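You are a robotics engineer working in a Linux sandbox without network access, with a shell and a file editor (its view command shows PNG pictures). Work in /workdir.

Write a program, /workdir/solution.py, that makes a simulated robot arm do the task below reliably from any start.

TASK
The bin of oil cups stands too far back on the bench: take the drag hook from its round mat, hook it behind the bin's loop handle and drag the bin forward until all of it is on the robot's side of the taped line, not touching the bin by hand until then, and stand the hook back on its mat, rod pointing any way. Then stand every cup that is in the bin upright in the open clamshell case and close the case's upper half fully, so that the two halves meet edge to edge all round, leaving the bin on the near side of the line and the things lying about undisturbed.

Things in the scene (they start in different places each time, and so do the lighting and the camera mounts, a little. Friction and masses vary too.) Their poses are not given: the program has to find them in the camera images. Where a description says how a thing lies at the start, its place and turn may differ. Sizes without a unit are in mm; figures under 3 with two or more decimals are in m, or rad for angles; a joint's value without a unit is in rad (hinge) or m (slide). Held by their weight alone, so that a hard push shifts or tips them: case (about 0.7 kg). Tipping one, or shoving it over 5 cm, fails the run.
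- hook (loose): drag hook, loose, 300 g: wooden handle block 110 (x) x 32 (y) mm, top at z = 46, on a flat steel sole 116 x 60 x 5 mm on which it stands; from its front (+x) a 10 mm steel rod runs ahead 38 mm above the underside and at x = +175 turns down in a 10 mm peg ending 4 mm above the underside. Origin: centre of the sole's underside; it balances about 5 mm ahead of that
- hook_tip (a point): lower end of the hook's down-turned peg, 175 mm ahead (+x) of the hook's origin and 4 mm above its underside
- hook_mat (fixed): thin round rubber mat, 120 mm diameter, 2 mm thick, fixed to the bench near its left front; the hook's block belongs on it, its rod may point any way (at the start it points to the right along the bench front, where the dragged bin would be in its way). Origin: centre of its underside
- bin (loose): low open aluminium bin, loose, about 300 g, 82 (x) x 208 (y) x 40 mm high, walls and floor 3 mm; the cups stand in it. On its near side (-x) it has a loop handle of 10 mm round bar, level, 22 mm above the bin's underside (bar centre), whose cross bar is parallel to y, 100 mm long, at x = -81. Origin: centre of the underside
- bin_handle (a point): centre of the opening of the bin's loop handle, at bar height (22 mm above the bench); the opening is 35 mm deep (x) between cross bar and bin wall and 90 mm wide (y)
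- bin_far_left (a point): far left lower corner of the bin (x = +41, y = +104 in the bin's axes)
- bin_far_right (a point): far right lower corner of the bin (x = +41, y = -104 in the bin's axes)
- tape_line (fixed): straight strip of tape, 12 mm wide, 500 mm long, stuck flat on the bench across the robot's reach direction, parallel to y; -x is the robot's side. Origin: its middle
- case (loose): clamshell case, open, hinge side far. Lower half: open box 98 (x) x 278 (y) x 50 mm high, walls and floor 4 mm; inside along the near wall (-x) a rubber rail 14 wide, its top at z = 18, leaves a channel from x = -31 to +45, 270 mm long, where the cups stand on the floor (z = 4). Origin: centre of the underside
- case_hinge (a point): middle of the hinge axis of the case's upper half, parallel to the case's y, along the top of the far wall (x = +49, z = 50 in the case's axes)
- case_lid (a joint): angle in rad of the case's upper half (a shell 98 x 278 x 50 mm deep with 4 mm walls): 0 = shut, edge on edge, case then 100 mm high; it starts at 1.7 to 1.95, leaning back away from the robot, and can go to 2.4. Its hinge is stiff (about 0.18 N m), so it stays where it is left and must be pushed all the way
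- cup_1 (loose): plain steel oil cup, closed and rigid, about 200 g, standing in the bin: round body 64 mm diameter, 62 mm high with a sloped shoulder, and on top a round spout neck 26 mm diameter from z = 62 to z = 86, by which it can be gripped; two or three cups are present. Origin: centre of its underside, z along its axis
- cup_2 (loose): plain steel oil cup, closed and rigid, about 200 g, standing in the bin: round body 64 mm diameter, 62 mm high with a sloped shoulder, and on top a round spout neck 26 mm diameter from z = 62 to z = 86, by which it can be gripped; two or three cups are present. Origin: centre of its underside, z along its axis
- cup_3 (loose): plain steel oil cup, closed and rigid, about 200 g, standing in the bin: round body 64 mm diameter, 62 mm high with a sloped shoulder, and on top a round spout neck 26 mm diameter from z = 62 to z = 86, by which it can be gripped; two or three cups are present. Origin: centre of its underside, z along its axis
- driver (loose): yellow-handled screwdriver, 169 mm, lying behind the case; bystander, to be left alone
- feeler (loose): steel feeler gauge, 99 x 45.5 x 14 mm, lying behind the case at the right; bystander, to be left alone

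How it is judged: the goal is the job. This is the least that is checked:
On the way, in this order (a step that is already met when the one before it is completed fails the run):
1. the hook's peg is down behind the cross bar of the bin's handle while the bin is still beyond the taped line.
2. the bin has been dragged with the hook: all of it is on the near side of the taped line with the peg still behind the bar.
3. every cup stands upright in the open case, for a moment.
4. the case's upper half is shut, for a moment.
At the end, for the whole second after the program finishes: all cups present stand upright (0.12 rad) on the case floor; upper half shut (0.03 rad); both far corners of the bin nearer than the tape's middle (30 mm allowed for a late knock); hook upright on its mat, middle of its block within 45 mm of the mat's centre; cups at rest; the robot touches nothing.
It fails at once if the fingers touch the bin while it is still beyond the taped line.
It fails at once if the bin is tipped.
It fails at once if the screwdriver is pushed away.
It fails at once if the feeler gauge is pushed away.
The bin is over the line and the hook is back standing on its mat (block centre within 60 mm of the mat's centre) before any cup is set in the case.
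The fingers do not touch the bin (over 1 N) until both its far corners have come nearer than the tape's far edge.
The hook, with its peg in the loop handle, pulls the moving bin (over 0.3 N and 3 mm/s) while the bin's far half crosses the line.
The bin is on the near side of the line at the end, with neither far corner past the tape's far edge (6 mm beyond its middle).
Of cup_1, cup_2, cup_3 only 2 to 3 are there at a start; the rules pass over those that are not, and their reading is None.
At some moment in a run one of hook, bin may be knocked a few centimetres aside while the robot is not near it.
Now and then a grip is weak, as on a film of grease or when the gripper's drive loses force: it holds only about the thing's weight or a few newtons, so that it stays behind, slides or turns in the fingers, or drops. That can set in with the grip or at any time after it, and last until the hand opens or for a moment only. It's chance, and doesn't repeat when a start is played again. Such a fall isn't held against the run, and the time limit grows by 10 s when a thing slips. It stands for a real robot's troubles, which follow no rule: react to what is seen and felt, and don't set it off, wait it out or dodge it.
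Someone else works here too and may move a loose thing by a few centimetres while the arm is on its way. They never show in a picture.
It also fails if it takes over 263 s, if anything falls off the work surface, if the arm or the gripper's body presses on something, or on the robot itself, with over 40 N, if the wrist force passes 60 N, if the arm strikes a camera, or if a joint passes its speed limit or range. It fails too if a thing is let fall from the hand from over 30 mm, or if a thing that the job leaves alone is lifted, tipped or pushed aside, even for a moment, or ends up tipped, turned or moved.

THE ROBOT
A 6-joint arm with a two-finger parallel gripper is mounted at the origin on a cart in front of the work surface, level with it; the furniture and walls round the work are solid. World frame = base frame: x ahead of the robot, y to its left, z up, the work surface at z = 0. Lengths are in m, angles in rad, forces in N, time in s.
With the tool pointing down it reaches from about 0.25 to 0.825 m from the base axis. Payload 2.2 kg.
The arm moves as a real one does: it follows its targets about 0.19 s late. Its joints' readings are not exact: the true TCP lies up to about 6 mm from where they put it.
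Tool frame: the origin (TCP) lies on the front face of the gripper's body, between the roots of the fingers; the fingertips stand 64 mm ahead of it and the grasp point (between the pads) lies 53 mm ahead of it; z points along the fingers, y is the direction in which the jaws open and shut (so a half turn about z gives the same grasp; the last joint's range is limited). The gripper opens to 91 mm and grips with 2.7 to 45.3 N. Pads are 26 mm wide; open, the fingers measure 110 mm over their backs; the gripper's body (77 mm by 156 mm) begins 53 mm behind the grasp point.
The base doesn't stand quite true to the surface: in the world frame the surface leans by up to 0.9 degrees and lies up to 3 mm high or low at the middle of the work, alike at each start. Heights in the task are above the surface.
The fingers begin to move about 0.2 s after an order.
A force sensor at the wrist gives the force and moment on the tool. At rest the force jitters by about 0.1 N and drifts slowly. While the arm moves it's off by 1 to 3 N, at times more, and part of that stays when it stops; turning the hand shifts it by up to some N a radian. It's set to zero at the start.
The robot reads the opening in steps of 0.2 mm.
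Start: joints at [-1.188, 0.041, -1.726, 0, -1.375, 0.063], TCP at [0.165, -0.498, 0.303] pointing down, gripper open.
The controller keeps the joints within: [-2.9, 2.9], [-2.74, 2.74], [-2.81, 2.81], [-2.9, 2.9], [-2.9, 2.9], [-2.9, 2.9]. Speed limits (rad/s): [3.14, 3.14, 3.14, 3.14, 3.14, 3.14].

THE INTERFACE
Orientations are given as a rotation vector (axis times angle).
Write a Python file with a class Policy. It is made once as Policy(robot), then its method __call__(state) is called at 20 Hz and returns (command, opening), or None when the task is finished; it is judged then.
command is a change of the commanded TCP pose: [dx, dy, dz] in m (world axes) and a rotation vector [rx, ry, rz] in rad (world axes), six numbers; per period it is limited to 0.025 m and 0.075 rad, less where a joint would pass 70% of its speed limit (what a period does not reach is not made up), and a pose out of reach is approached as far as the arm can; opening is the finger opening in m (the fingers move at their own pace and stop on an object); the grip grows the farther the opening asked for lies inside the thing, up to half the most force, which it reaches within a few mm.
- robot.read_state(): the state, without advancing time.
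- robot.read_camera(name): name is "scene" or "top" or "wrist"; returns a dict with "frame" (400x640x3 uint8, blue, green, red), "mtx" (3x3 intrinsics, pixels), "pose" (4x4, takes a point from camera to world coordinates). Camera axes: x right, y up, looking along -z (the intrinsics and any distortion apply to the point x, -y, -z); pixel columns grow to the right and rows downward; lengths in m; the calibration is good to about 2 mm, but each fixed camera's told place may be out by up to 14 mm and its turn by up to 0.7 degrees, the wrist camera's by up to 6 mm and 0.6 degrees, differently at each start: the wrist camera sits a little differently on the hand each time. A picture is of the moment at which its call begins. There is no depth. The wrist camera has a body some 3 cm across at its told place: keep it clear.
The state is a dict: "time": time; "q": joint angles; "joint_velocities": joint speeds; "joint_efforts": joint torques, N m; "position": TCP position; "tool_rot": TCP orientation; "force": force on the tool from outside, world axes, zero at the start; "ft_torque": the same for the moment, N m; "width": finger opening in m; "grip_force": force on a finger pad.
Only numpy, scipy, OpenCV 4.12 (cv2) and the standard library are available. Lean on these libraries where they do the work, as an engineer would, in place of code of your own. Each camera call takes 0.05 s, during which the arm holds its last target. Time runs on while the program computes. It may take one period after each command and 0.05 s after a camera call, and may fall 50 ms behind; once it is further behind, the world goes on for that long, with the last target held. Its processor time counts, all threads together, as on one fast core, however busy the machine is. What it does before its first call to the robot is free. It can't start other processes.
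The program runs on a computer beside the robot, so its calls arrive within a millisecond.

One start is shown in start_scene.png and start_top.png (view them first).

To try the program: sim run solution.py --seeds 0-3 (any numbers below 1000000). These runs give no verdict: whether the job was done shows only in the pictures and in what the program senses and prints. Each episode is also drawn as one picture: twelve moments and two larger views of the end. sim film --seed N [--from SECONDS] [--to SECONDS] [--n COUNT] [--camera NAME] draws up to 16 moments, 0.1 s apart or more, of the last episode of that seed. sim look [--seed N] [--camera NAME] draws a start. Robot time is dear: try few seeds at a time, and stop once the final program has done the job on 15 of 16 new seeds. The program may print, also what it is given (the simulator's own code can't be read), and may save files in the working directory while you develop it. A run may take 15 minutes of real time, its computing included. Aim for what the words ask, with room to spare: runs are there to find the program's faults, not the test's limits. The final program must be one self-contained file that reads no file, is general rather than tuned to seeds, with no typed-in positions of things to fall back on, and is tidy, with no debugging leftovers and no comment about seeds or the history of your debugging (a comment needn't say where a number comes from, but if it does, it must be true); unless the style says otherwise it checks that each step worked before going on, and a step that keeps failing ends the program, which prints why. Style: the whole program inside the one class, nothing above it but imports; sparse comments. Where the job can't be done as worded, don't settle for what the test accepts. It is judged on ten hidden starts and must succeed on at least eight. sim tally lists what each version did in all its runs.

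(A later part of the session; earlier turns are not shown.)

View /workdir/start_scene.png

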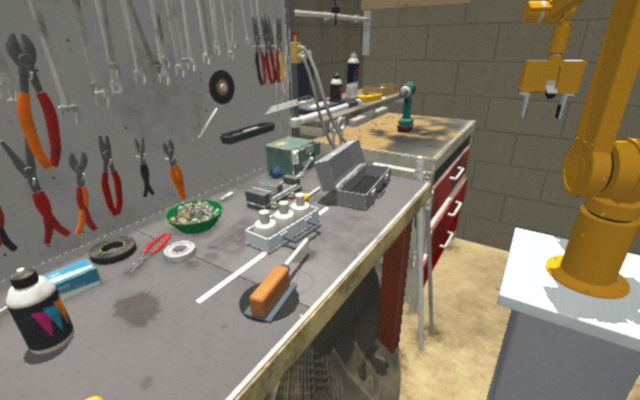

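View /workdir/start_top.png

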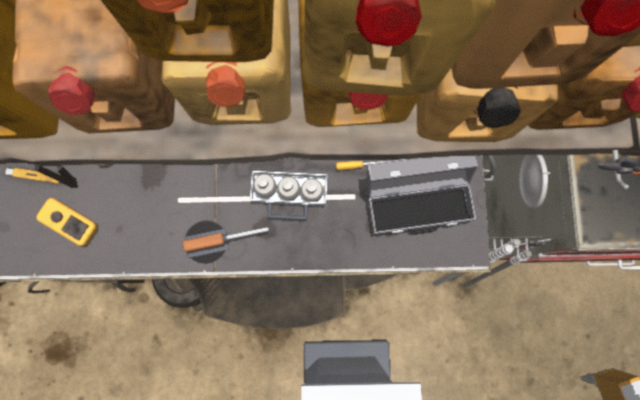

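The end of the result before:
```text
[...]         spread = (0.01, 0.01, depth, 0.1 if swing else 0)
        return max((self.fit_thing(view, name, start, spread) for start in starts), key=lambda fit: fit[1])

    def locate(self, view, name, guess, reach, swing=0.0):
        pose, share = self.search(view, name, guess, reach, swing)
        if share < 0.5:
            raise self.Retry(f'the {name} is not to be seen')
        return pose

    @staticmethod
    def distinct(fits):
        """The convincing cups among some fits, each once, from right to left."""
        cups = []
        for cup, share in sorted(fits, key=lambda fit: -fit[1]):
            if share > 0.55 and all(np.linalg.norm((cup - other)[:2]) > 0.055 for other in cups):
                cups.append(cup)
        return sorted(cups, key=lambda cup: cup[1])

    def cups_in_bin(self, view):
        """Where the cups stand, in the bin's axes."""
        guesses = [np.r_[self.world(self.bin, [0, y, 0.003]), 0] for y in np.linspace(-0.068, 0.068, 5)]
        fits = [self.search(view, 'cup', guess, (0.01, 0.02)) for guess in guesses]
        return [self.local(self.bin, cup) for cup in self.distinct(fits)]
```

```bash
cd /workdir && wc solution.py && cat -n solution.py | sed -n 1,420p
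```

```bash
cd /workdir && cat -n solution.py | sed -n '421,$p'; cat ends.py
```

```text
  819  4589 39537 solution.py
     1	from itertools import product
     2	
     3	import cv2
     4	import numpy as np
     5	from scipy.optimize import least_squares
     6	from scipy.spatial.transform import Rotation
     7	
     8	
     9	class Policy:
    10	    """Drag the bin over the line with the hook, park the hook, pack the cups and shut the case.
    11	
    12	    A pose is (x, y, z, yaw). The job is a generator that yields one command per period.
    13	    """
    14	
    15	    PERIOD = 0.05
    16	    OPEN = 0.091
    17	    TIP = 0.064
    18	    PEG = 0.175
    19	    HOOK_GRIP = np.array([0.005, 0, 0.025 + TIP])
    20	    HOOK_LIFT = 0.034
    21	    CUP_GRIP = 0.066 + TIP
    22	    CARRY = 0.061
    23	    CHANNEL = 0.007
    24	    SLOTS = (-0.082, 0.0, 0.082)
    25	    TRAVEL = 0.25
    26	    SIDESTEPS = ((0, 0), (-0.025, 0.025), (0.02, 0.035), (-0.035, 0))
    27	
    28	    class Stop(Exception):
    29	        """The job cannot go on."""
    30	
    31	    class Retry(Exception):
    32	        """The step in hand has failed and is to be begun again."""
    33	
    34	    def __init__(self, robot):
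    35	        self.robot = robot
    36	        self.state = None
    37	        self.target = None
    38	        self.opening = self.OPEN
    39	        self.held = self.last_held = self.cup_offset = None
    40	        self.cups, self.count, self.packed = [], 0, 0
    41	        self.mount = None
    42	        self.top_shift, self.sidestep = np.zeros(3), np.zeros(4)
    43	        self.bin_patch = self.block_at_grip = None
    44	        self.twist = 0.0
    45	        self.hook = self.mat = self.bin = self.case = self.tape = None
    46	        self.steps = self.job()
    47	
    48	    def __call__(self, state):
    49	        self.state = state
    50	        try:
    51	            return next(self.steps, None)
    52	        except (self.Stop, self.Retry) as why:
    53	            print(f'Stopped at {state["time"]:.0f} s: {why}')
    54	            return None
    55	
    56	    # ---- the job ----
    57	
    58	    def job(self):
    59	        self.target = np.r_[self.state['position'], 0.0]
    60	        ahead = Rotation.from_rotvec(self.state['tool_rot']).apply([1, 0, 0])
    61	        self.target[3] = np.arctan2(ahead[1], ahead[0])
    62	        yield from self.attempt('calibrating the wrist camera', self.calibrate)
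    63	        yield from self.attempt('looking from above', self.overview)
    64	        yield from self.attempt('looking from close by', self.survey)
    65	        yield from self.attempt('bringing the bin forward', self.fetch_bin, 6)
    66	        yield from self.pack_cups()
    67	        yield from self.attempt('shutting the case', self.shut_case)
    68	        yield from self.attempt('leaving bin and hook in place', self.fetch_bin)
    69	
    70	    def attempt(self, what, step, tries=4):
    71	        for k in range(tries):
    72	            self.sidestep = np.r_[self.SIDESTEPS[k % len(self.SIDESTEPS)], 0, 0]
    73	            try:
    74	                return (yield from step())
    75	            except self.Retry as why:
    76	                self.report(f'{what}: {why}')
    77	                yield from self.back_off()
    78	        raise self.Stop(f'{what} keeps failing')
    79	
    80	    def report(self, trouble):
    81	        print(f'{self.state["time"]:.0f} s: {trouble}')
    82	
    83	    def back_off(self):
    84	        """Set down whatever is still in the hand, well on the bench, and get clear."""
    85	        held, self.held = self.held, None
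    86	        if held and not self.hand_is_empty():
    87	            if held == 'hook' and self.target[0] < self.mat[0] - 0.03:
    88	                yield from self.move(self.target + [0.02, 0, 0, 0], 0.08)
    89	            yield from self.lower(0.065, 2, 0.015, self.hand_is_empty)
    90	        if held:
    91	            yield from self.set_fingers(0.056)
    92	        if held == 'hook':
    93	            self.hook = self.held_hook()
    94	        yield from self.rise(self.TRAVEL)
    95	
    96	    def overview(self):
    97	        yield from self.wait(0.1)
    98	        top = self.look('top')
    99	        middle_of_reach, span = np.array([0.58, 0, 0, 0]), (0.27, 0.65)
   100	        self.case = self.locate(top, 'case', middle_of_reach, span, 0.35)
   101	        self.hook = self.locate(top, 'hook', middle_of_reach, span, np.pi)
   102	        self.mat = self.locate(top, 'mat', self.hook, (0.08, 0.08))
   103	
   104	    def survey(self):
   105	        yield from self.view_case()
   106	        between = np.array([self.mat[0] + 0.13, (self.mat[1] + self.case[1]) / 2 + 0.05, 0, 0])
   107	        yield from self.fly(between + [-0.03, 0, 0.29, 0])
   108	        view = self.look()
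   109	        self.bin = self.locate(view, 'bin', between, (0.11, 0.18), 0.4)
   110	        self.cups = self.cups_in_bin(view)
   111	        self.count = max(2, len(self.cups))
   112	        yield from self.fly(self.overlook())
   113	        view = self.look()
   114	        mat = self.locate(view, 'mat', self.mat, (0.05, 0.05))
   115	        self.hide(view, [self.world(self.bin, corner) for corner in product((-0.05, 0.05), (-0.113, 0.113), (0, 0.04))])
   116	        self.tape = self.locate(view, 'tape', np.r_[self.bin[0] - 0.03, self.bin[1:3], 0], (0.09, 0.2), 0.02)
   117	        self.top_shift = (mat - self.mat)[:3] * [1, 1, 0]
   118	        self.hook[:3] += self.top_shift
   119	        self.mat = mat
   120	
   121	    def overlook(self):
   122	        """A place from which the wrist sees mat and bin, and which leaves the bin clear to the top camera."""
   123	        return np.array([(self.mat[0] + self.bin[0]) / 2 - 0.01, self.bin[1] + 0.175, 0.29, 0])
   124	
   125	    # ---- bin and hook ----
   126	
   127	    def fetch_bin(self):
   128	        for _ in range(5):
   129	            self.opening = self.OPEN
   130	            yield from self.fly(self.overlook())
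   131	            self.bin[[0, 1, 3]] = self.locate(self.look(), 'bin', self.bin, (0.08, 0.08), 0.5)[[0, 1, 3]]
   132	            self.bin_patch = self.flatten(self.look('top'), self.bin, 0)
   133	            short = self.overhang() > -0.015
   134	            self.hook[2], self.twist = self.mat[2] + 0.002, 0.0
   135	            yield from self.fly(self.hand_for(np.r_[self.world(self.hook, [0.025, 0, 0.18]), self.hook[3]]))
   136	            self.hook = self.locate(self.look(), 'hook', self.hook, (0.09, 0.09), 0.9)
   137	            if not short and np.linalg.norm((self.hook - self.mat)[:2]) < 0.03:
   138	                return
   139	            yield from self.take_hook()
   140	            if short and (yield from self.engage()):
   141	                yield from self.drag()
   142	            yield from self.park_hook()
   143	        raise self.Stop('the bin or the hook will not stay in place')
   144	
   145	    def overhang(self):
   146	        """How far the bin reaches beyond the middle of the tape."""
   147	        return max(self.local(self.tape, self.world(self.bin, [0.041, y, 0]))[0] for y in (-0.104, 0.104))
   148	
   149	    def hand_for(self, hook):
   150	        """The hand holds the hook with its camera to the rear."""
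   151	        return np.r_[self.world(hook, self.HOOK_GRIP), (hook[3] - self.twist) % (2 * np.pi) - np.pi]
   152	
   153	    def held_hook(self):
   154	        pose = self.target + [0, 0, 0, np.pi + self.twist]
   155	        return np.r_[self.world(pose, -self.HOOK_GRIP), pose[3]]
   156	
   157	    def take_hook(self):
   158	        self.opening = 0.056
   159	        yield from self.move(self.hand_for(self.hook) + [0, 0, 0.13, 0])
   160	        for _ in range(3):
   161	            yield from self.move(self.hand_for(self.hook) + [0, 0, 0.04, 0])
   162	            yield from self.settle()
   163	            was, self.hook = self.hook, self.locate(self.look(), 'hook', self.hook, (0.07, 0.07), 0.5)
   164	            if np.linalg.norm((self.hook - was)[:2]) < 0.006:
   165	                break
   166	        yield from self.move(self.hand_for(self.hook) + [0, 0, 0.028, 0])
   167	        if (yield from self.lower(0.028, 4)):
   168	            raise self.Retry('the fingers met something beside the hook')
   169	        yield from self.grip('hook', 0.032)
   170	        self.block_at_grip = self.block_in_hand()
   171	        yield from self.move(self.target + [0, 0, self.HOOK_LIFT, 0], 0.08)
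   172	        yield from self.check_hook()
   173	
   174	    def block_in_hand(self):
   175	        """How far the wooden block reaches toward the camera, and its turn, in the hand's axes."""
   176	        top = np.r_[self.state['position'] - [0, 0, self.HOOK_GRIP[2] - 0.044], self.target[3]]
   177	        wood = self.rectify(self.look(), 'wood', top, np.array([90, 45]), 0.001)[:, 95:] > 0.5
   178	        _, blobs = cv2.connectedComponents(cv2.morphologyEx(np.uint8(wood), cv2.MORPH_OPEN, np.ones((5, 5))))
   179	        wood = (blobs > 0) & (blobs == blobs[45, 5])
   180	        reach = np.flatnonzero(wood.sum(0) > 18)
   181	        if len(reach) < 30:
   182	            raise self.Retry('the hook is not between the fingers')
   183	        side = reach[:-10]
   184	        middle = np.arange(len(wood)) @ wood[:, side] / wood[:, side].sum(0)
   185	        return np.array([reach[-1] * 0.001, np.arctan(np.polyfit(side, middle, 1)[0])])
   186	
   187	    def check_hook(self):
   188	        yield from self.settle()
   189	        slide, self.twist = self.block_in_hand() - self.block_at_grip
   190	        if abs(slide) > 0.006 or abs(self.twist) > 0.15:
   191	            raise self.Retry('the hook has shifted in the fingers')
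   192	
   193	    def peg_at(self, x, y, lift):
   194	        """Hand pose that has the peg at (x, y) in the bin's axes.
   195	
   196	        The rod comes in from the left, which keeps the block over the bench.
   197	        """
   198	        peg = np.r_[self.world(self.bin, [x, y, 0]), self.bin[3] - np.pi / 2 + 0.2]
   199	        block = self.world(peg, [-self.PEG, 0, 0])
   200	        return self.hand_for(np.r_[block[:2], self.mat[2] + 0.002 + lift, peg[3]])
   201	
   202	    def next_pull(self):
   203	        """The bin's next step, between case and mat, and the place on the bar that pulls it straight."""
   204	        right = max(self.world(self.case, [x, 0.139, 0])[1] for x in (-0.049, 0.13)) + 0.104
   205	        left = self.mat[1] - 0.06 - 0.104
   206	        aside = max(min(max(self.bin[1], right + 0.035), left - 0.006), right + 0.015) - self.bin[1]
   207	        forward = np.clip(self.overhang() + 0.03, 0.005, 0.035)
   208	        step = np.array([-forward, np.clip(aside, -forward, forward) if abs(aside) > 0.006 else 0, 0])
   209	        pull = step @ self.turn(self.bin[3])
   210	        balance = sum(0.2 * cup[1] for cup in self.cups) / (0.3 + 0.2 * len(self.cups))
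   211	        return step, np.clip(balance + 0.071 * pull[1] / np.linalg.norm(pull) - 0.25 * self.bin[3], -0.03, 0.03)
   212	
   213	    def engage(self):
   214	        for _ in range(4):
   215	            if not self.track_bin(self.bin, 0.07):
   216	                self.report('the bin is lost from sight')
   217	                return False
   218	            above = self.peg_at(-0.06, self.next_pull()[1], self.HOOK_LIFT)
   219	            if np.linalg.norm((above - self.target)[:2]) < 0.004:
   220	                break
   221	            yield from self.move(above, 0.12)
   222	            yield from self.check_hook()
   223	        if (yield from self.lower(self.HOOK_LIFT - 0.004, 2)):
   224	            self.report('the peg does not go down into the handle')
   225	            yield from self.move(above, 0.06)
   226	            return False
   227	        yield from self.check_hook()
   228	        return True
   229	
   230	    def drag(self):
   231	        jammed, moment = self.force_over(13), self.state['ft_torque'][2]
   232	        for _ in range(10):
   233	            step, place = self.next_pull()
   234	            x, y, _ = self.local(self.bin, self.world(self.held_hook(), [self.PEG, 0, 0]))
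   235	            if self.overhang() < -0.024:
   236	                break
   237	            if abs(place - y) > 0.014 and self.overhang() > -0.01:
   238	                yield from self.move(self.peg_at(-0.063, y, 0.004), 0.05)
   239	                yield from self.move(self.peg_at(-0.063, place, 0.004), 0.06)
   240	                x, y = -0.063, place
   241	            if x > -0.067:
   242	                x = -0.072
   243	                yield from self.move(self.peg_at(x, y, 0.004), 0.04)
   244	            goal = self.peg_at(x, y, 0.004) + [*step, 0]
   245	            stuck = yield from self.move(goal, 0.05, jammed)
   246	            pulling = abs(self.state['ft_torque'][2] - moment) > 0.06
   247	            yield from self.check_hook()
   248	            if not self.track_bin(self.bin + [*step, 0], 0.02) or stuck or not pulling:
   249	                self.report('the bin does not follow the hook')
   250	                break
   251	        yield from self.move(self.target + [0.009, 0, 0, 0], 0.04)
   252	        yield from self.move(self.target + [0, 0, self.HOOK_LIFT - 0.004, 0], 0.06)
   253	        yield from self.check_hook()
   254	
   255	    def park_hook(self):
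   256	        """Stand the hook on the mat, rod toward the robot, off the middle if the bin is close."""
   257	        clear = max(self.world(self.bin, [x, 0.104, 0])[1] for x in (-0.041, 0.041)) + 0.075
   258	        level = self.mat[2] + 0.002
   259	        spot = np.array([self.mat[0], np.clip(clear, self.mat[1], self.mat[1] + 0.022), level + self.HOOK_LIFT, np.pi])
   260	        hook, lane = self.held_hook(), max(spot[1], clear)
   261	        for pose in ([hook[0], lane, spot[2], hook[3]], [spot[0], lane, spot[2], spot[3]], spot):
   262	            yield from self.move(self.hand_for(np.array(pose)), 0.12)
   263	        yield from self.check_hook()
   264	        for push in (2, 5):
   265	            yield from self.lower(self.held_hook()[2] - level + 0.008, push)
   266	            if self.held_hook()[2] < level + 0.006:
   267	                break
   268	        self.hook = self.held_hook()
   269	        yield from self.release(0.056)
   270	        yield from self.rise(0.2)
   271	
   272	    # ---- cups ----
   273	
   274	    def view_case(self):
   275	        yield from self.fly(np.r_[self.world(self.case, [-0.025, 0, 0.27]), self.case[3]])
   276	        view = self.look()
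   277	        self.case = self.locate(view, 'case', self.case, (0.07, 0.07), 0.3)
   278	        return view
   279	
   280	    def pack_cups(self):
   281	        for _ in range(self.count + 2):
   282	            yield from self.attempt('packing a cup', self.pack_next, 5)
   283	            if self.packed == self.count:
   284	                return
   285	        raise self.Stop('the cups do not stay in their places')
   286	
   287	    def pack_next(self):
   288	        self.opening = 0.06
   289	        before = self.packed
   290	        if self.last_held is None:
   291	            cup = yield from self.cup_from_bin()
   292	        else:
   293	            yield from self.count_packed()
   294	            if self.packed > before:
   295	                self.last_held = None
   296	                return
   297	            cup = yield from self.find_stray()
   298	        yield from self.take_cup(cup)
   299	        yield from self.put_cup(self.SLOTS[self.packed])
   300	        before = self.packed
   301	        yield from self.count_packed()
   302	        if self.packed <= before:
   303	            self.last_held = self.world(self.case, [0, self.SLOTS[self.packed], 0])
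   304	            raise self.Retry('a cup does not stand in its place')
   305	        self.last_held = None
   306	
   307	    def count_packed(self):
   308	        view = yield from self.view_case()
   309	        self.packed = 0
   310	        while self.packed < self.count and self.seated(view, self.SLOTS[self.packed]):
   311	            self.packed += 1
   312	
   313	    def cup_from_bin(self):
   314	        yield from self.fly(np.r_[self.world(self.bin, [-0.02, 0, 0.24]), self.bin[3]])
   315	        view = self.look()
   316	        self.bin = self.locate(view, 'bin', self.bin, (0.07, 0.07), 0.5)
   317	        self.cups = self.cups_in_bin(view)
   318	        if self.overhang() > -0.008:
   319	            yield from self.attempt('bringing the bin forward', self.fetch_bin)
   320	            raise self.Retry('the bin had got back to the line')
   321	        if not self.cups:
   322	            raise self.Retry('no cup shows in the bin')
   323	        self.count = min(3, max(self.count, self.packed + len(self.cups)))
   324	        return np.r_[self.world(self.bin, self.cups.pop(0)), 0]
   325	
   326	    def find_stray(self):
   327	        """The cup that was lost or set down badly."""
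   328	        floor = np.interp(self.last_held[1], (self.case[1], self.bin[1]), (self.case[2], self.bin[2])) + 0.003
   329	        for aside in (0.06, -0.08):
   330	            yield from self.fly(np.r_[self.last_held[:2] + [-0.02, aside], 0.25, 0])
   331	            view = self.look()
   332	            guesses = [np.r_[self.last_held[:2] + [x, y], floor, 0]
   333	                       for x in (-0.04, 0, 0.04) for y in (-0.08, -0.04, 0, 0.04, 0.08)]
   334	            cups = self.distinct([self.search(view, name, guess, (0.022, 0.022))
   335	                                  for name in ('cup', 'packed cup') for guess in guesses])
   336	            taken = [self.world(self.case, [self.CHANNEL, y, 0]) for y in self.SLOTS[:self.packed]]
   337	            cups = [cup for cup in cups if all(np.linalg.norm((cup[:3] - spot)[:2]) > 0.04 for spot in taken)]
   338	            if cups:
   339	                return cups[0]
   340	        raise self.Retry('the lost cup is not standing anywhere near')
   341	
   342	    def seated(self, view, slot):
   343	        guess = np.r_[self.world(self.case, [self.CHANNEL, slot, 0.004]), 0]
   344	        cup, share = self.search(view, 'packed cup', guess, (0.014, 0.016))
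   345	        x, y, _ = self.local(self.case, cup)
   346	        return share > 0.6 and abs(x - self.CHANNEL) < 0.008 and abs(y - slot) < 0.012
   347	
   348	    def take_cup(self, cup):
   349	        x, y, _ = self.local(self.case, cup)
   350	        by_lid = x > 0.012 and 0.139 < y < 0.23
   351	        yaw = self.case[3] + (np.pi / 2 if by_lid else 0)
   352	        for height in (0.08, 0.03):
   353	            yield from self.move(np.r_[cup[:2], cup[2] + self.CUP_GRIP + height, yaw])
   354	            yield from self.settle()
   355	            view = self.look()
   356	            seen, share = max((self.search(view, name, cup, (0.012, 0.012)) for name in ('cup', 'packed cup')),
   357	                              key=lambda fit: fit[1])
   358	            if share < 0.48:
   359	                raise self.Retry('the cup is no longer where it was')
   360	            cup = seen
   361	        yield from self.move(np.r_[cup[:2], cup[2] + self.CUP_GRIP + 0.026, yaw])
   362	        if (yield from self.lower(0.026, 4)):
   363	            raise self.Retry('the hand met something above the cup')
   364	        self.cup_offset = self.local(self.target, cup) * [1, 0, 1]
   365	        yield from self.grip('cup', 0.025)
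   366	        if (yield from self.move(self.target + [0, 0, 0.058, 0], 0.1, self.grip_is_weak)):
   367	            raise self.Retry('the grip has gone weak')
   368	
   369	    def check_cup_and_case(self):
   370	        """Either may have shifted; where one does not show well, its last known place stands."""
   371	        yield from self.settle()
   372	        view = self.look()
   373	        case, share = self.search(view, 'case', self.case, (0.06, 0.06), 0.3)
   374	        if share > 0.55:
   375	            self.case[[0, 1, 3]] = case[[0, 1, 3]]
   376	        hand = np.r_[self.state['position'], self.target[3]]
   377	        fits = [self.fit_thing(view, 'held cup', np.r_[self.world(hand, self.cup_offset - [0, 0, slid]), 0],
   378	                               (0.003, 0.001, 0.002, 0), (4, 3, 2)) for slid in (0, 0.006, 0.012)]
   379	        cup, share = max(fits, key=lambda fit: fit[1] + (0.1 if fit is fits[0] else 0))
   380	        if share > 0.55:
   381	            self.cup_offset = self.local(hand, cup)
   382	
   383	    def cup_at(self, x, y, z):
   384	        base = np.r_[self.world(self.case, [x, y, z]), self.case[3]]
   385	        return np.r_[self.world(base, -self.cup_offset), self.case[3]]
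   386	
   387	    def carry_in(self, slot):
   388	        """Pause over level ground to look at the case, then pass its end wall and go along the channel."""
   389	        pause = self.target.copy()
   390	        if self.local(self.case, pause)[1] > 0.18:
   391	            if self.local(self.case, self.world(self.bin, [0, -0.104, 0]))[1] > 0.22:
   392	                pause = self.cup_at(0, 0.18, self.CARRY)
   393	            elif self.local(self.bin, pause)[1] > -0.066:
   394	                pause[:2] = self.world(self.bin, [0, -0.066, 0])[:2]
   395	        pause[3] = self.case[3]
   396	        for limit in (3.5, 5, 8):
   397	            yield from self.move(pause, 0.2)
   398	            yield from self.check_cup_and_case()
   399	            bumped = self.force_over(limit)
   400	            entry = self.cup_at(0.004, min(self.local(self.case, self.target)[1], 0.18), self.CARRY)
   401	            if not ((yield from self.move(entry, 0.2, bumped))
   402	                    or (yield from self.move(self.cup_at(0.005, slot, self.CARRY), 0.17, bumped))):
   403	                return
   404	            self.report('the cup has bumped into something')
   405	        raise self.Stop('the way into the case is blocked')
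   406	
   407	    def put_cup(self, slot):
   408	        yield from self.carry_in(slot)
   409	        for allowed in (0.007, 0.007, 0.02):
   410	            yield from self.check_cup_and_case()
   411	            yield from self.move(self.cup_at(self.CHANNEL, slot, 0.056))
   412	            yield from self.lower(0.06, 2.5)
   413	            height = self.state['position'][2] - self.cup_at(self.CHANNEL, slot, 0.004)[2]
   414	            if height < allowed:
   415	                yield from self.release(0.05)
   416	                yield from self.rise(0.23)
   417	                return
   418	            self.report('the cup stops above the floor of the case')
   419	            yield from self.rise(self.cup_at(0, slot, self.CARRY)[2])
   420	        raise self.Stop('the cup will not go down into the case')
```

```text
   421	
   422	    # ---- lid ----
   423	
   424	    def lid_path(self, angle):
   425	        """Hand pose with the edge of the shut fingers on the back of the lid, near its free edge."""
   426	        c, s = np.cos(angle), np.sin(angle)
   427	        x = 0.049 - 0.084 * c + 0.05 * s + max(0, -0.014 * c) + 0.013
   428	        z = 0.05 + 0.084 * s + 0.05 * c + self.TIP
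   429	        return np.r_[self.world(self.case, [x, 0, z]), self.case[3]]
   430	
   431	    def shut_case(self):
   432	        self.opening = 0.0
   433	        yield from self.fly(np.r_[self.world(self.case, [-0.025, 0, 0.27]), self.case[3]])
   434	        case, share = self.search(self.look(), 'case', self.case, (0.07, 0.07), 0.3)
   435	        if share > 0.6:
   436	            self.case = case
   437	        behind = self.lid_path(2.0) + [0.012, 0, 0, 0]
   438	        yield from self.move(np.r_[behind[:2], self.TRAVEL, behind[3]])
   439	        yield from self.move(behind + [0, 0, 0.05, 0])
   440	        if (yield from self.lower(0.05, 4)):
   441	            raise self.Retry('the fingers met the lid from above')
   442	        path = [self.lid_path(angle) for angle in np.linspace(2.0, 0.1, 100)]
   443	        yield from self.move(path[0], 0.05)
   444	        if (yield from self.follow(path, self.force_over(12))):
   445	            raise self.Retry('the lid resists')
   446	        pressed = yield from self.lower(0.018, 8, 0.008)
   447	        gap = self.state['position'][2] - self.lid_path(0)[2]
   448	        if not pressed or gap > 0.004:
   449	            raise self.Retry('the lid has not come down on the case')
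   450	        yield from self.rise(self.TRAVEL)
   451	
   452	    # ---- motion ----
   453	
   454	    def command(self, pose):
   455	        change = pose - self.target
   456	        self.target = np.array(pose, float)
   457	        yield np.r_[change[:3], 0, 0, change[3]], self.opening
   458	        if self.held == 'cup':
   459	            self.last_held = self.state['position']
   460	        if self.held and self.hand_is_empty():
   461	            raise self.Retry(f'the {self.held} has slipped from the fingers')
   462	        if self.held == 'hook' and self.grip_is_weak():
   463	            raise self.Retry('the grip has gone weak')
   464	
   465	    def force_over(self, limit):
   466	        start = self.state['force']
   467	        return lambda: np.linalg.norm(self.state['force'] - start) > limit
   468	
   469	    def grip_is_weak(self):
   470	        return self.state['grip_force'] < 18
   471	
   472	    def wait(self, seconds):
   473	        for _ in range(round(seconds / self.PERIOD)):
   474	            yield from self.command(self.target)
   475	
   476	    def settle(self):
   477	        yield from self.wait(0.25)
   478	        for _ in range(20):
   479	            if np.abs(self.state['joint_velocities']).max() < 0.012:
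   480	                break
   481	            yield from self.wait(self.PERIOD)
   482	        if np.linalg.norm(self.state['position'] - self.target[:3]) > 0.006:
   483	            self.target[:3] = self.state['position']
   484	
   485	    def follow(self, path, halt=None):
   486	        """Returns True if halt() cut the path short; the arm then stays where it has got to."""
   487	        for pose in path:
   488	            yield from self.command(pose)
   489	            if halt and halt():
   490	                yield from self.command(np.r_[self.state['position'], self.target[3]])
   491	                return True
   492	        return False
   493	
   494	    def move(self, goal, speed=0.3, halt=None):
   495	        change = goal - self.target
   496	        length = np.linalg.norm(change[:3])
   497	        seconds = max(1.5 * length / speed, 1.5 * abs(change[3]) / 1.3, np.sqrt(6 * length / 1.2))
   498	        u = np.linspace(0, 1, int(seconds / self.PERIOD) + 2)[1:, None]
   499	        return (yield from self.follow(self.target + change * u * u * (3 - 2 * u), halt))
   500	
   501	    def rise(self, height):
   502	        yield from self.move(np.r_[self.target[:2], max(height, self.target[2]), self.target[3]], 0.2)
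   503	
   504	    def fly(self, goal):
   505	        """Go over everything to a viewpoint, which lies a little aside when a step is repeated."""
   506	        if np.linalg.norm((goal - self.target)[:2]) > 0.03:
   507	            yield from self.rise(0.23)
   508	        yield from self.move(goal + self.sidestep, 0.4)
   509	        yield from self.settle()
   510	
   511	    def lower(self, depth, push, speed=0.02, give_up=lambda: False):
   512	        """Go down steadily; returns True on feeling a push from below."""
   513	        yield from self.settle()
   514	        force = self.state['force'][2]
   515	        n = int(depth / speed / self.PERIOD) + 1
   516	        drops = np.r_[np.linspace(0, depth, n + 1)[1:], [depth] * 5]
   517	        path = self.target - np.outer(drops, [0, 0, 1, 0])
   518	        return (yield from self.follow(path, lambda: self.state['force'][2] - force > push or give_up()))
   519	
   520	    def hand_is_empty(self):
   521	        return self.state['width'] < 0.02
   522	
   523	    def set_fingers(self, opening):
   524	        self.opening = opening
   525	        yield from self.wait(0.35)
   526	        for _ in range(40):
   527	            width = self.state['width']
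   528	            yield from self.wait(0.1)
   529	            if abs(self.state['width'] - width) < 0.0003:
   530	                break
   531	
   532	    def grip(self, name, width):
   533	        yield from self.set_fingers(0.008)
   534	        self.held = name
   535	        if abs(self.state['width'] - width) > 0.005 or self.grip_is_weak():
   536	            raise self.Retry(f'the fingers have no proper hold of the {name}')
   537	
   538	    def release(self, opening):
   539	        self.held = None
   540	        yield from self.set_fingers(opening)
   541	
   542	    # ---- geometry ----
   543	
   544	    @staticmethod
   545	    def turn(yaw):
   546	        c, s = np.cos(yaw), np.sin(yaw)
   547	        return np.array([[c, -s, 0], [s, c, 0], [0, 0, 1]])
   548	
   549	    def world(self, pose, point):
   550	        return pose[:3] + self.turn(pose[3]) @ point
   551	
   552	    def local(self, pose, point):
   553	        return (point[:3] - pose[:3]) @ self.turn(pose[3])
   554	
   555	    def placed(self, edges, pose):
   556	        r = self.turn(pose[3])
   557	        return np.hstack([edges[:, :3] @ r.T + pose[:3], edges[:, 3:] @ r.T])
   558	
   559	    # ---- edge models: rows of point and tangent, the brighter side on the left ----
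   560	
   561	    @staticmethod
   562	    def line(a, b, step):
   563	        a, b = np.array(a, float), np.array(b, float)
   564	        length = np.linalg.norm(b - a)
   565	        n = max(2, round(length / step))
   566	        u = (np.arange(n)[:, None] + 0.5) / n
   567	        return np.hstack([a + u * (b - a), np.tile((b - a) / length, (n, 1))])
   568	
   569	    def outline(self, corners, z, across=0.004):
   570	        """Sides that run along x are the short ones of the boxes, and get their points closer together."""
   571	        return np.vstack([self.line((*a, z), (*b, z), across if a[1] == b[1] else 0.007)
   572	                          for a, b in zip(corners, corners[1:])])
   573	
   574	    def rectangle(self, x, y, z):
   575	        return self.outline([(x, -y), (x, y), (-x, y), (-x, -y), (x, -y)], z)
   576	
   577	    @staticmethod
   578	    def circle(radius, z, n):
   579	        a = np.arange(n) * 2 * np.pi / n
   580	        c, s = np.cos(a), np.sin(a)
   581	        return np.c_[radius * c, radius * s, np.full(n, z), -s, c, np.zeros(n)]
   582	
   583	    @staticmethod
   584	    def dark(edges):
   585	        return edges * [1, 1, 1, -1, -1, -1]
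   586	
   587	    def model(self, name, eye):
   588	        """The edges of a thing that show from the point eye, both in the thing's axes."""
   589	        def facing(edges, taper=0.0):
   590	            return np.sum((eye - edges[:, :3]) * np.c_[edges[:, 4], -edges[:, 3], np.full(len(edges), taper)], 1) > 0
   591	
   592	        if name == 'bin':
   593	            return np.vstack([self.rectangle(0.041, 0.104, 0.04), self.dark(self.rectangle(0.038, 0.101, 0.04))])
   594	        if name == 'case':
   595	            rim = self.outline([(0.049, 0.139), (-0.049, 0.139), (-0.049, -0.139), (0.049, -0.139)], 0.05)
   596	            return np.vstack([rim, self.dark(self.rectangle(0.045, 0.135, 0.05))])
   597	        if name == 'mat':
   598	            return self.dark(self.circle(0.06, 0.002, 70))
   599	        if name == 'tape':
   600	            return self.rectangle(0.006, 0.25, 0)
   601	        if name.endswith('cup'):
   602	            foot, shoulder = self.circle(0.032, 0.002, 32), self.circle(0.0262, 0.051, 44)
   603	            root, neck = self.circle(0.013, 0.062, 24), self.circle(0.013, 0.086, 32)
   604	            foot = foot[facing(foot, 0.1)]
   605	            foot = {'cup': self.dark(foot), 'packed cup': foot, 'held cup': foot[:0]}[name]
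   606	            return np.vstack([foot, shoulder[facing(shoulder, 0.15)],
   607	                              self.dark(root[facing(root, -0.05)]), neck[facing(neck, -0.05)]])
   608	        ends = [self.line((x, -x * 0.22, 0.042), (x, x * 0.22, 0.042), 0.003) for x in (0.055, -0.055)]
   609	        sides = [self.line((y * 3, y, 0.042), (-y * 3, y, 0.042), 0.006) for y in (0.016, -0.016)]
   610	        block = np.vstack(ends + sides)
   611	        block[facing(block, -0.15), 2] = 0.006
   612	        rod = self.outline([(0.07, -0.005), (0.179, -0.005), (0.179, 0.005), (0.07, 0.005)], 0.038, 0.007)
   613	        return np.vstack([block, rod])
   614	
   615	    def pads(self):
   616	        edges = []
   617	        for side in (1, -1):
   618	            face, x = side * self.state['width'] / 2, 0.0128
   619	            back = face + side * 0.0015
   620	            pad = np.vstack([self.line(a, b, 0.002) for a, b in (
   621	                ((0.011, face, 0.062), (-0.011, face, 0.062)), ((-x, face, 0.06), (-x, face, 0.046)),
   622	                ((0.002, back, 0.0195), (0.011, back, 0.0195)), ((x, back, 0.022), (x, back, 0.06)))])
   623	            edges.append(self.dark(pad) if side > 0 else pad)
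   624	        return np.vstack(edges)
   625	
   626	    # ---- vision ----
   627	
   628	    def tool_frame(self):
   629	        frame = np.eye(4)
   630	        frame[:3, :3] = Rotation.from_rotvec(self.state['tool_rot']).as_matrix()
   631	        frame[:3, 3] = self.state['position']
   632	        return frame
   633	
   634	    def look(self, camera='wrist'):
   635	        view = dict(self.robot.read_camera(camera))
   636	        view['pose'] = np.array(view['pose'])
   637	        view['near'] = camera == 'wrist'
   638	        if not view['near']:
   639	            view['pose'][:3, 3] += self.top_shift
   640	        elif self.mount is not None:
   641	            view['pose'] = view['pose'] @ self.mount
   642	        return self.develop(view)
   643	
   644	    def develop(self, view):
   645	        """Add brightness, a channel that favours the hook's wood, and masks of wood and of the clear view."""
   646	        blue, green, red = cv2.split(cv2.GaussianBlur(view['frame'].astype(np.float32), (0, 0), 0.6))
   647	        view['grey'] = (blue + green + red) / 3
   648	        view['clear'] = np.ones(blue.shape, np.uint8)
   649	        if view['near']:
   650	            view['clear'][305:] = 0
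   651	        if view['near'] and self.mount is not None:
   652	            tool, gap = self.tool_frame(), self.state['width'] / 2
   653	            for side in (1, -1):
   654	                finger = np.array([(x, side * y, z) for x in (-0.015, 0.015) for y, z in
   655	                                   ((gap, 0), (gap, self.TIP), (gap + 0.009, self.TIP), (gap + 0.02, 0))])
   656	                self.hide(view, finger @ tool[:3, :3].T + tool[:3, 3])
   657	        orange = (red - green) / (red + green + 20)
   658	        view['warm'] = 0.3 * view['grey'] + 500 * np.clip(orange - 0.05, 0, 0.09)
   659	        view['wood'] = np.float32((orange > 0.105) | ((red > 240) & (red - blue > 100)))
   660	        if view['near']:
   661	            view['wood'][300:] = 0
   662	        return view
   663	
   664	    def hide(self, view, corners):
   665	        cv2.fillConvexPoly(view['clear'], cv2.convexHull(np.int32(self.project(view, np.array(corners)))), 0)
   666	
   667	    def calibrate(self):
   668	        """Correct the wrist camera's told place by where the finger pads show in its picture."""
   669	        self.mount = None
   670	        yield from self.wait(0.1)
   671	        view = self.look()
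   672	        view['pose'] = told = np.linalg.inv(self.tool_frame()) @ view['pose']
   673	        pads, eye = self.pads(), told[:3, 3]
   674	
   675	        def shifted(error):
   676	            r = self.turn(error[3])
   677	            return np.c_[(pads[:, :3] - eye - error[:3]) @ r + eye, pads[:, 3:] @ r]
   678	
   679	        fits = [self.fit(view, 'grey', shifted, (x, y, 0, 0), (0.006, 0.006, 0.006, 0.008), (8, 5, 3, 2))
   680	                for x in (-0.004, 0, 0.004) for y in (-0.004, 0, 0.004)]
   681	        error, share = max(fits, key=lambda fit: fit[1])
   682	        if share < 0.7:
   683	            raise self.Retry('the finger pads do not show')
   684	        true = told.copy()
   685	        true[:3, :3] = self.turn(error[3]) @ told[:3, :3]
   686	        true[:3, 3] += error[:3]
   687	        self.mount = np.linalg.inv(told) @ true
   688	
   689	    @staticmethod
   690	    def project(view, points):
   691	        q = (points - view['pose'][:3, 3]) @ view['pose'][:3, :3]
   692	        k = view['mtx']
   693	        return np.c_[k[0, 2] - k[0, 0] * q[:, 0] / q[:, 2], k[1, 2] + k[1, 1] * q[:, 1] / q[:, 2]]
   694	
   695	    def rectify(self, view, channel, pose, half, cell):
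   696	        """A channel seen straight from above, on a level grid of 2 * half + 1 cells about pose."""
   697	        corners = np.array([[-1, -1], [1, -1], [1, 1], [-1, 1]]) * half
   698	        seen = self.project(view, np.array([self.world(pose, [*(c * cell), 0]) for c in corners]))
   699	        warp = cv2.getPerspectiveTransform(np.float32(corners + half), np.float32(seen))
   700	        return cv2.warpPerspective(view[channel], warp, tuple(2 * half + 1), borderMode=cv2.BORDER_REPLICATE,
   701	                                   flags=cv2.INTER_LINEAR | cv2.WARP_INVERSE_MAP)
   702	
   703	    def flatten(self, top, pose, margin):
   704	        """Local contrast over a bin at pose, with a margin of so many 2 mm cells."""
   705	        flat = np.log(15 + self.rectify(top, 'grey', pose + [0, 0, 0.04, 0], np.array([25, 57]) + margin, 0.002))
   706	        return np.tanh((flat - cv2.GaussianBlur(flat, (0, 0), 12)) / 0.2)
   707	
   708	    def track_bin(self, guess, reach):
   709	        """Follow the bin from one top picture to the next; returns whether it was found."""
   710	        top, margin = self.look('top'), round(reach / 0.002)
   711	        cells = np.arange(-margin, margin + 1) / margin
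   712	        doubt = np.float32(0.12 * (cells ** 2 + cells[:, None] ** 2))
   713	        found = []
   714	        for yaw in guess[3] + 0.02 * np.arange(-15, 16):
   715	            pose = np.r_[guess[:3], yaw]
   716	            match = cv2.matchTemplate(self.flatten(top, pose, margin), self.bin_patch, cv2.TM_CCOEFF_NORMED)
   717	            _, score, _, cell = cv2.minMaxLoc(match - doubt)
   718	            found.append((score, np.r_[self.world(pose, [*(np.array(cell) - margin) * 0.002, 0]), yaw]))
   719	        score, pose = max(found, key=lambda f: f[0])
   720	        self.bin = pose if score > 0.35 else guess
   721	        self.bin_patch = self.flatten(top, self.bin, 0)
   722	        return score > 0.35
   723	
   724	    def scan(self, view, channel, edges, centre, reach, yaws):
   725	        """The best few poses of an edge model on a grid of places round centre."""
   726	        cell, faint = (0.002, 0.02) if view['near'] else (0.003, 0.04)
   727	        half = np.ceil(np.array(reach) / cell).astype(int)
   728	        pad = int(np.linalg.norm(edges[:, :2], axis=1).max() / cell) + 2
   729	        slopes = {}
   730	        for z in np.unique(edges[:, 2]):
   731	            level = np.r_[centre[:2], centre[2] + z, 0]
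   732	            flat = np.log(15 + self.rectify(view, channel, level, half + pad, cell))
   733	            gx, gy = cv2.Sobel(flat, -1, 1, 0) / 8, cv2.Sobel(flat, -1, 0, 1) / 8
   734	            weight = self.rectify(view, 'clear', level, half + pad, cell) / (np.hypot(gx, gy) + faint)
   735	            slopes[z] = gx * weight, gy * weight
   736	        w, h = 2 * half + 1
   737	        scores = np.zeros((len(yaws), h, w), np.float32)
   738	        for score, yaw in zip(scores, yaws):
   739	            for x, y, z, tx, ty, _ in self.placed(edges, np.array([0, 0, 0, yaw])).tolist():
   740	                i, j = round(x / cell) + pad, round(y / cell) + pad
   741	                gx, gy = slopes[z]
   742	                score += tx * gy[j:j + h, i:i + w] - ty * gx[j:j + h, i:i + w]
   743	        best, poses = scores.max(0), []
   744	        if channel == 'warm':
   745	            best += len(edges) * self.rectify(view, 'wood', np.r_[centre[:2], centre[2] + 0.044, 0], half, cell)
   746	        for _ in range(3):
   747	            j, i = np.unravel_index(best.argmax(), best.shape)
   748	            poses.append(np.r_[centre[:2] + ([i, j] - half) * cell, centre[2], yaws[scores[:, j, i].argmax()]])
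   749	            best[max(j - 3, 0):j + 4, max(i - 3, 0):i + 4] = -np.inf
   750	        return poses
   751	
   752	    def fit(self, view, channel, model, guess, spread, reaches):
   753	        """Pull a model's edges onto the picture's; returns its parameters and the share of edges matched."""
   754	        guess, spread = np.array(guess, float), np.array(spread, float)
   755	        x = np.zeros(len(guess))
   756	        for reach in reaches:
   757	            edges = model(guess + x * spread)
   758	            at = self.project(view, edges[:, :3])
   759	            along = self.project(view, edges[:, :3] + 1e-4 * edges[:, 3:]) - at
   760	            normal = along[:, ::-1] * [1, -1] / np.linalg.norm(along, axis=1)[:, None]
   761	            steps = np.arange(-reach - 1, reach + 1.1, 0.5)
   762	            where = at[:, None] + steps[:, None] * normal[:, None]
   763	            level = np.mean([cv2.remap(view[channel], np.float32(where + side * normal[:, None, ::-1] * [1, -1]), None,
   764	                                       cv2.INTER_CUBIC, borderMode=cv2.BORDER_REPLICATE) for side in (-2, -1, 0, 1, 2)], 0)
   765	            rise = level[:, 2:] - level[:, :-2]
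   766	            mid = rise[:, 1:-1]
   767	            peak = (mid >= rise[:, :-2]) & (mid > rise[:, 2:]) & (mid > 0.8 + 0.005 * level[:, 2:-2])
   768	            k = (peak * np.sqrt(np.clip(mid, 0, 12)) * np.exp(-(steps[2:-2] / reach) ** 2)).argmax(1)
   769	            rows = np.arange(len(at))
   770	            inside = cv2.remap(view['clear'], np.float32(at[None]), None, cv2.INTER_NEAREST)[0] > 0
   771	            ok = peak[rows, k] & inside
   772	            a, b, c = (rise[rows, k + d][ok] for d in range(3))
   773	            target = at[ok] + (steps[k + 2][ok] + 0.25 * (a - c) / (a - 2 * b + c))[:, None] * normal[ok]
   774	
   775	            def misfit(x):
   776	                seen = self.project(view, model(guess + x * spread)[ok, :3])
   777	                return np.r_[np.sum((seen - target) * normal[ok], axis=1), 0.5 * x]
   778	
   779	            result = least_squares(misfit, x, loss='soft_l1' if reach > 3 else 'cauchy', f_scale=0.6, max_nfev=10)
   780	            x = result.x
   781	        matched = np.sum(np.abs(result.fun[:ok.sum()]) < 1)
   782	        return guess + x * spread, matched / max(inside.sum(), 0.6 * len(at))
   783	
   784	    def fit_thing(self, view, name, guess, spread, reaches=(3, 2)):
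   785	        edges = self.model(name, self.local(guess, view['pose'][:3, 3]))
   786	        channel = 'warm' if name == 'hook' else 'grey'
   787	        return self.fit(view, channel, lambda pose: self.placed(edges, pose), guess, spread, reaches)
   788	
   789	    def search(self, view, name, guess, reach, swing=0.0):
   790	        eye = self.local(guess, view['pose'][:3, 3]) if name.endswith('cup') else np.array([0, 0, 1.0])
   791	        pitch = 0.04 if name == 'hook' else 0.02
   792	        yaws = guess[3] + pitch * np.arange(-round(swing / pitch), round(swing / pitch) + 1)
   793	        starts = self.scan(view, 'warm' if name == 'hook' else 'grey', self.model(name, eye), guess, reach, yaws)
   794	        if name in ('bin', 'case', 'hook') and max(reach) < 0.1:
   795	            starts.append(guess)
   796	        depth = 0.004 if view['near'] and name in ('bin', 'case', 'mat') else 0
   797	        spread = (0.01, 0.01, depth, 0.1 if swing else 0)
   798	        return max((self.fit_thing(view, name, start, spread) for start in starts), key=lambda fit: fit[1])
   799	
   800	    def locate(self, view, name, guess, reach, swing=0.0):
   801	        pose, share = self.search(view, name, guess, reach, swing)
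   802	        if share < 0.5:
   803	            raise self.Retry(f'the {name} is not to be seen')
   804	        return pose
   805	
   806	    @staticmethod
   807	    def distinct(fits):
   808	        """The convincing cups among some fits, each once, from right to left."""
   809	        cups = []
   810	        for cup, share in sorted(fits, key=lambda fit: -fit[1]):
   811	            if share > 0.55 and all(np.linalg.norm((cup - other)[:2]) > 0.055 for other in cups):
   812	                cups.append(cup)
   813	        return sorted(cups, key=lambda cup: cup[1])
   814	
   815	    def cups_in_bin(self, view):
   816	        """Where the cups stand, in the bin's axes."""
   817	        guesses = [np.r_[self.world(self.bin, [0, y, 0.003]), 0] for y in np.linspace(-0.068, 0.068, 5)]
   818	        fits = [self.search(view, 'cup', guess, (0.01, 0.02)) for guess in guesses]
   819	        return [self.local(self.bin, cup) for cup in self.distinct(fits)]
import sys,re
from u import *
o=[]
for s in sys.argv[1:]:
    f=re.search(r'picture: (\S+)',open(f'd/o{s}.txt').read())[1];im=cv2.imread(f)[-450:]
    t=cv2.resize(im[150:350,690:1190],None,fx=1.3,fy=1.3);cv2.putText(t,s,(5,250),0,.8,(0,0,255),2);o.append(t)
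while len(o)%3:o.append(o[0]*0)
cv2.imwrite('d/m.png',np.vstack([np.hstack(o[i:i+3]) for i in range(0,len(o),3)]))
```

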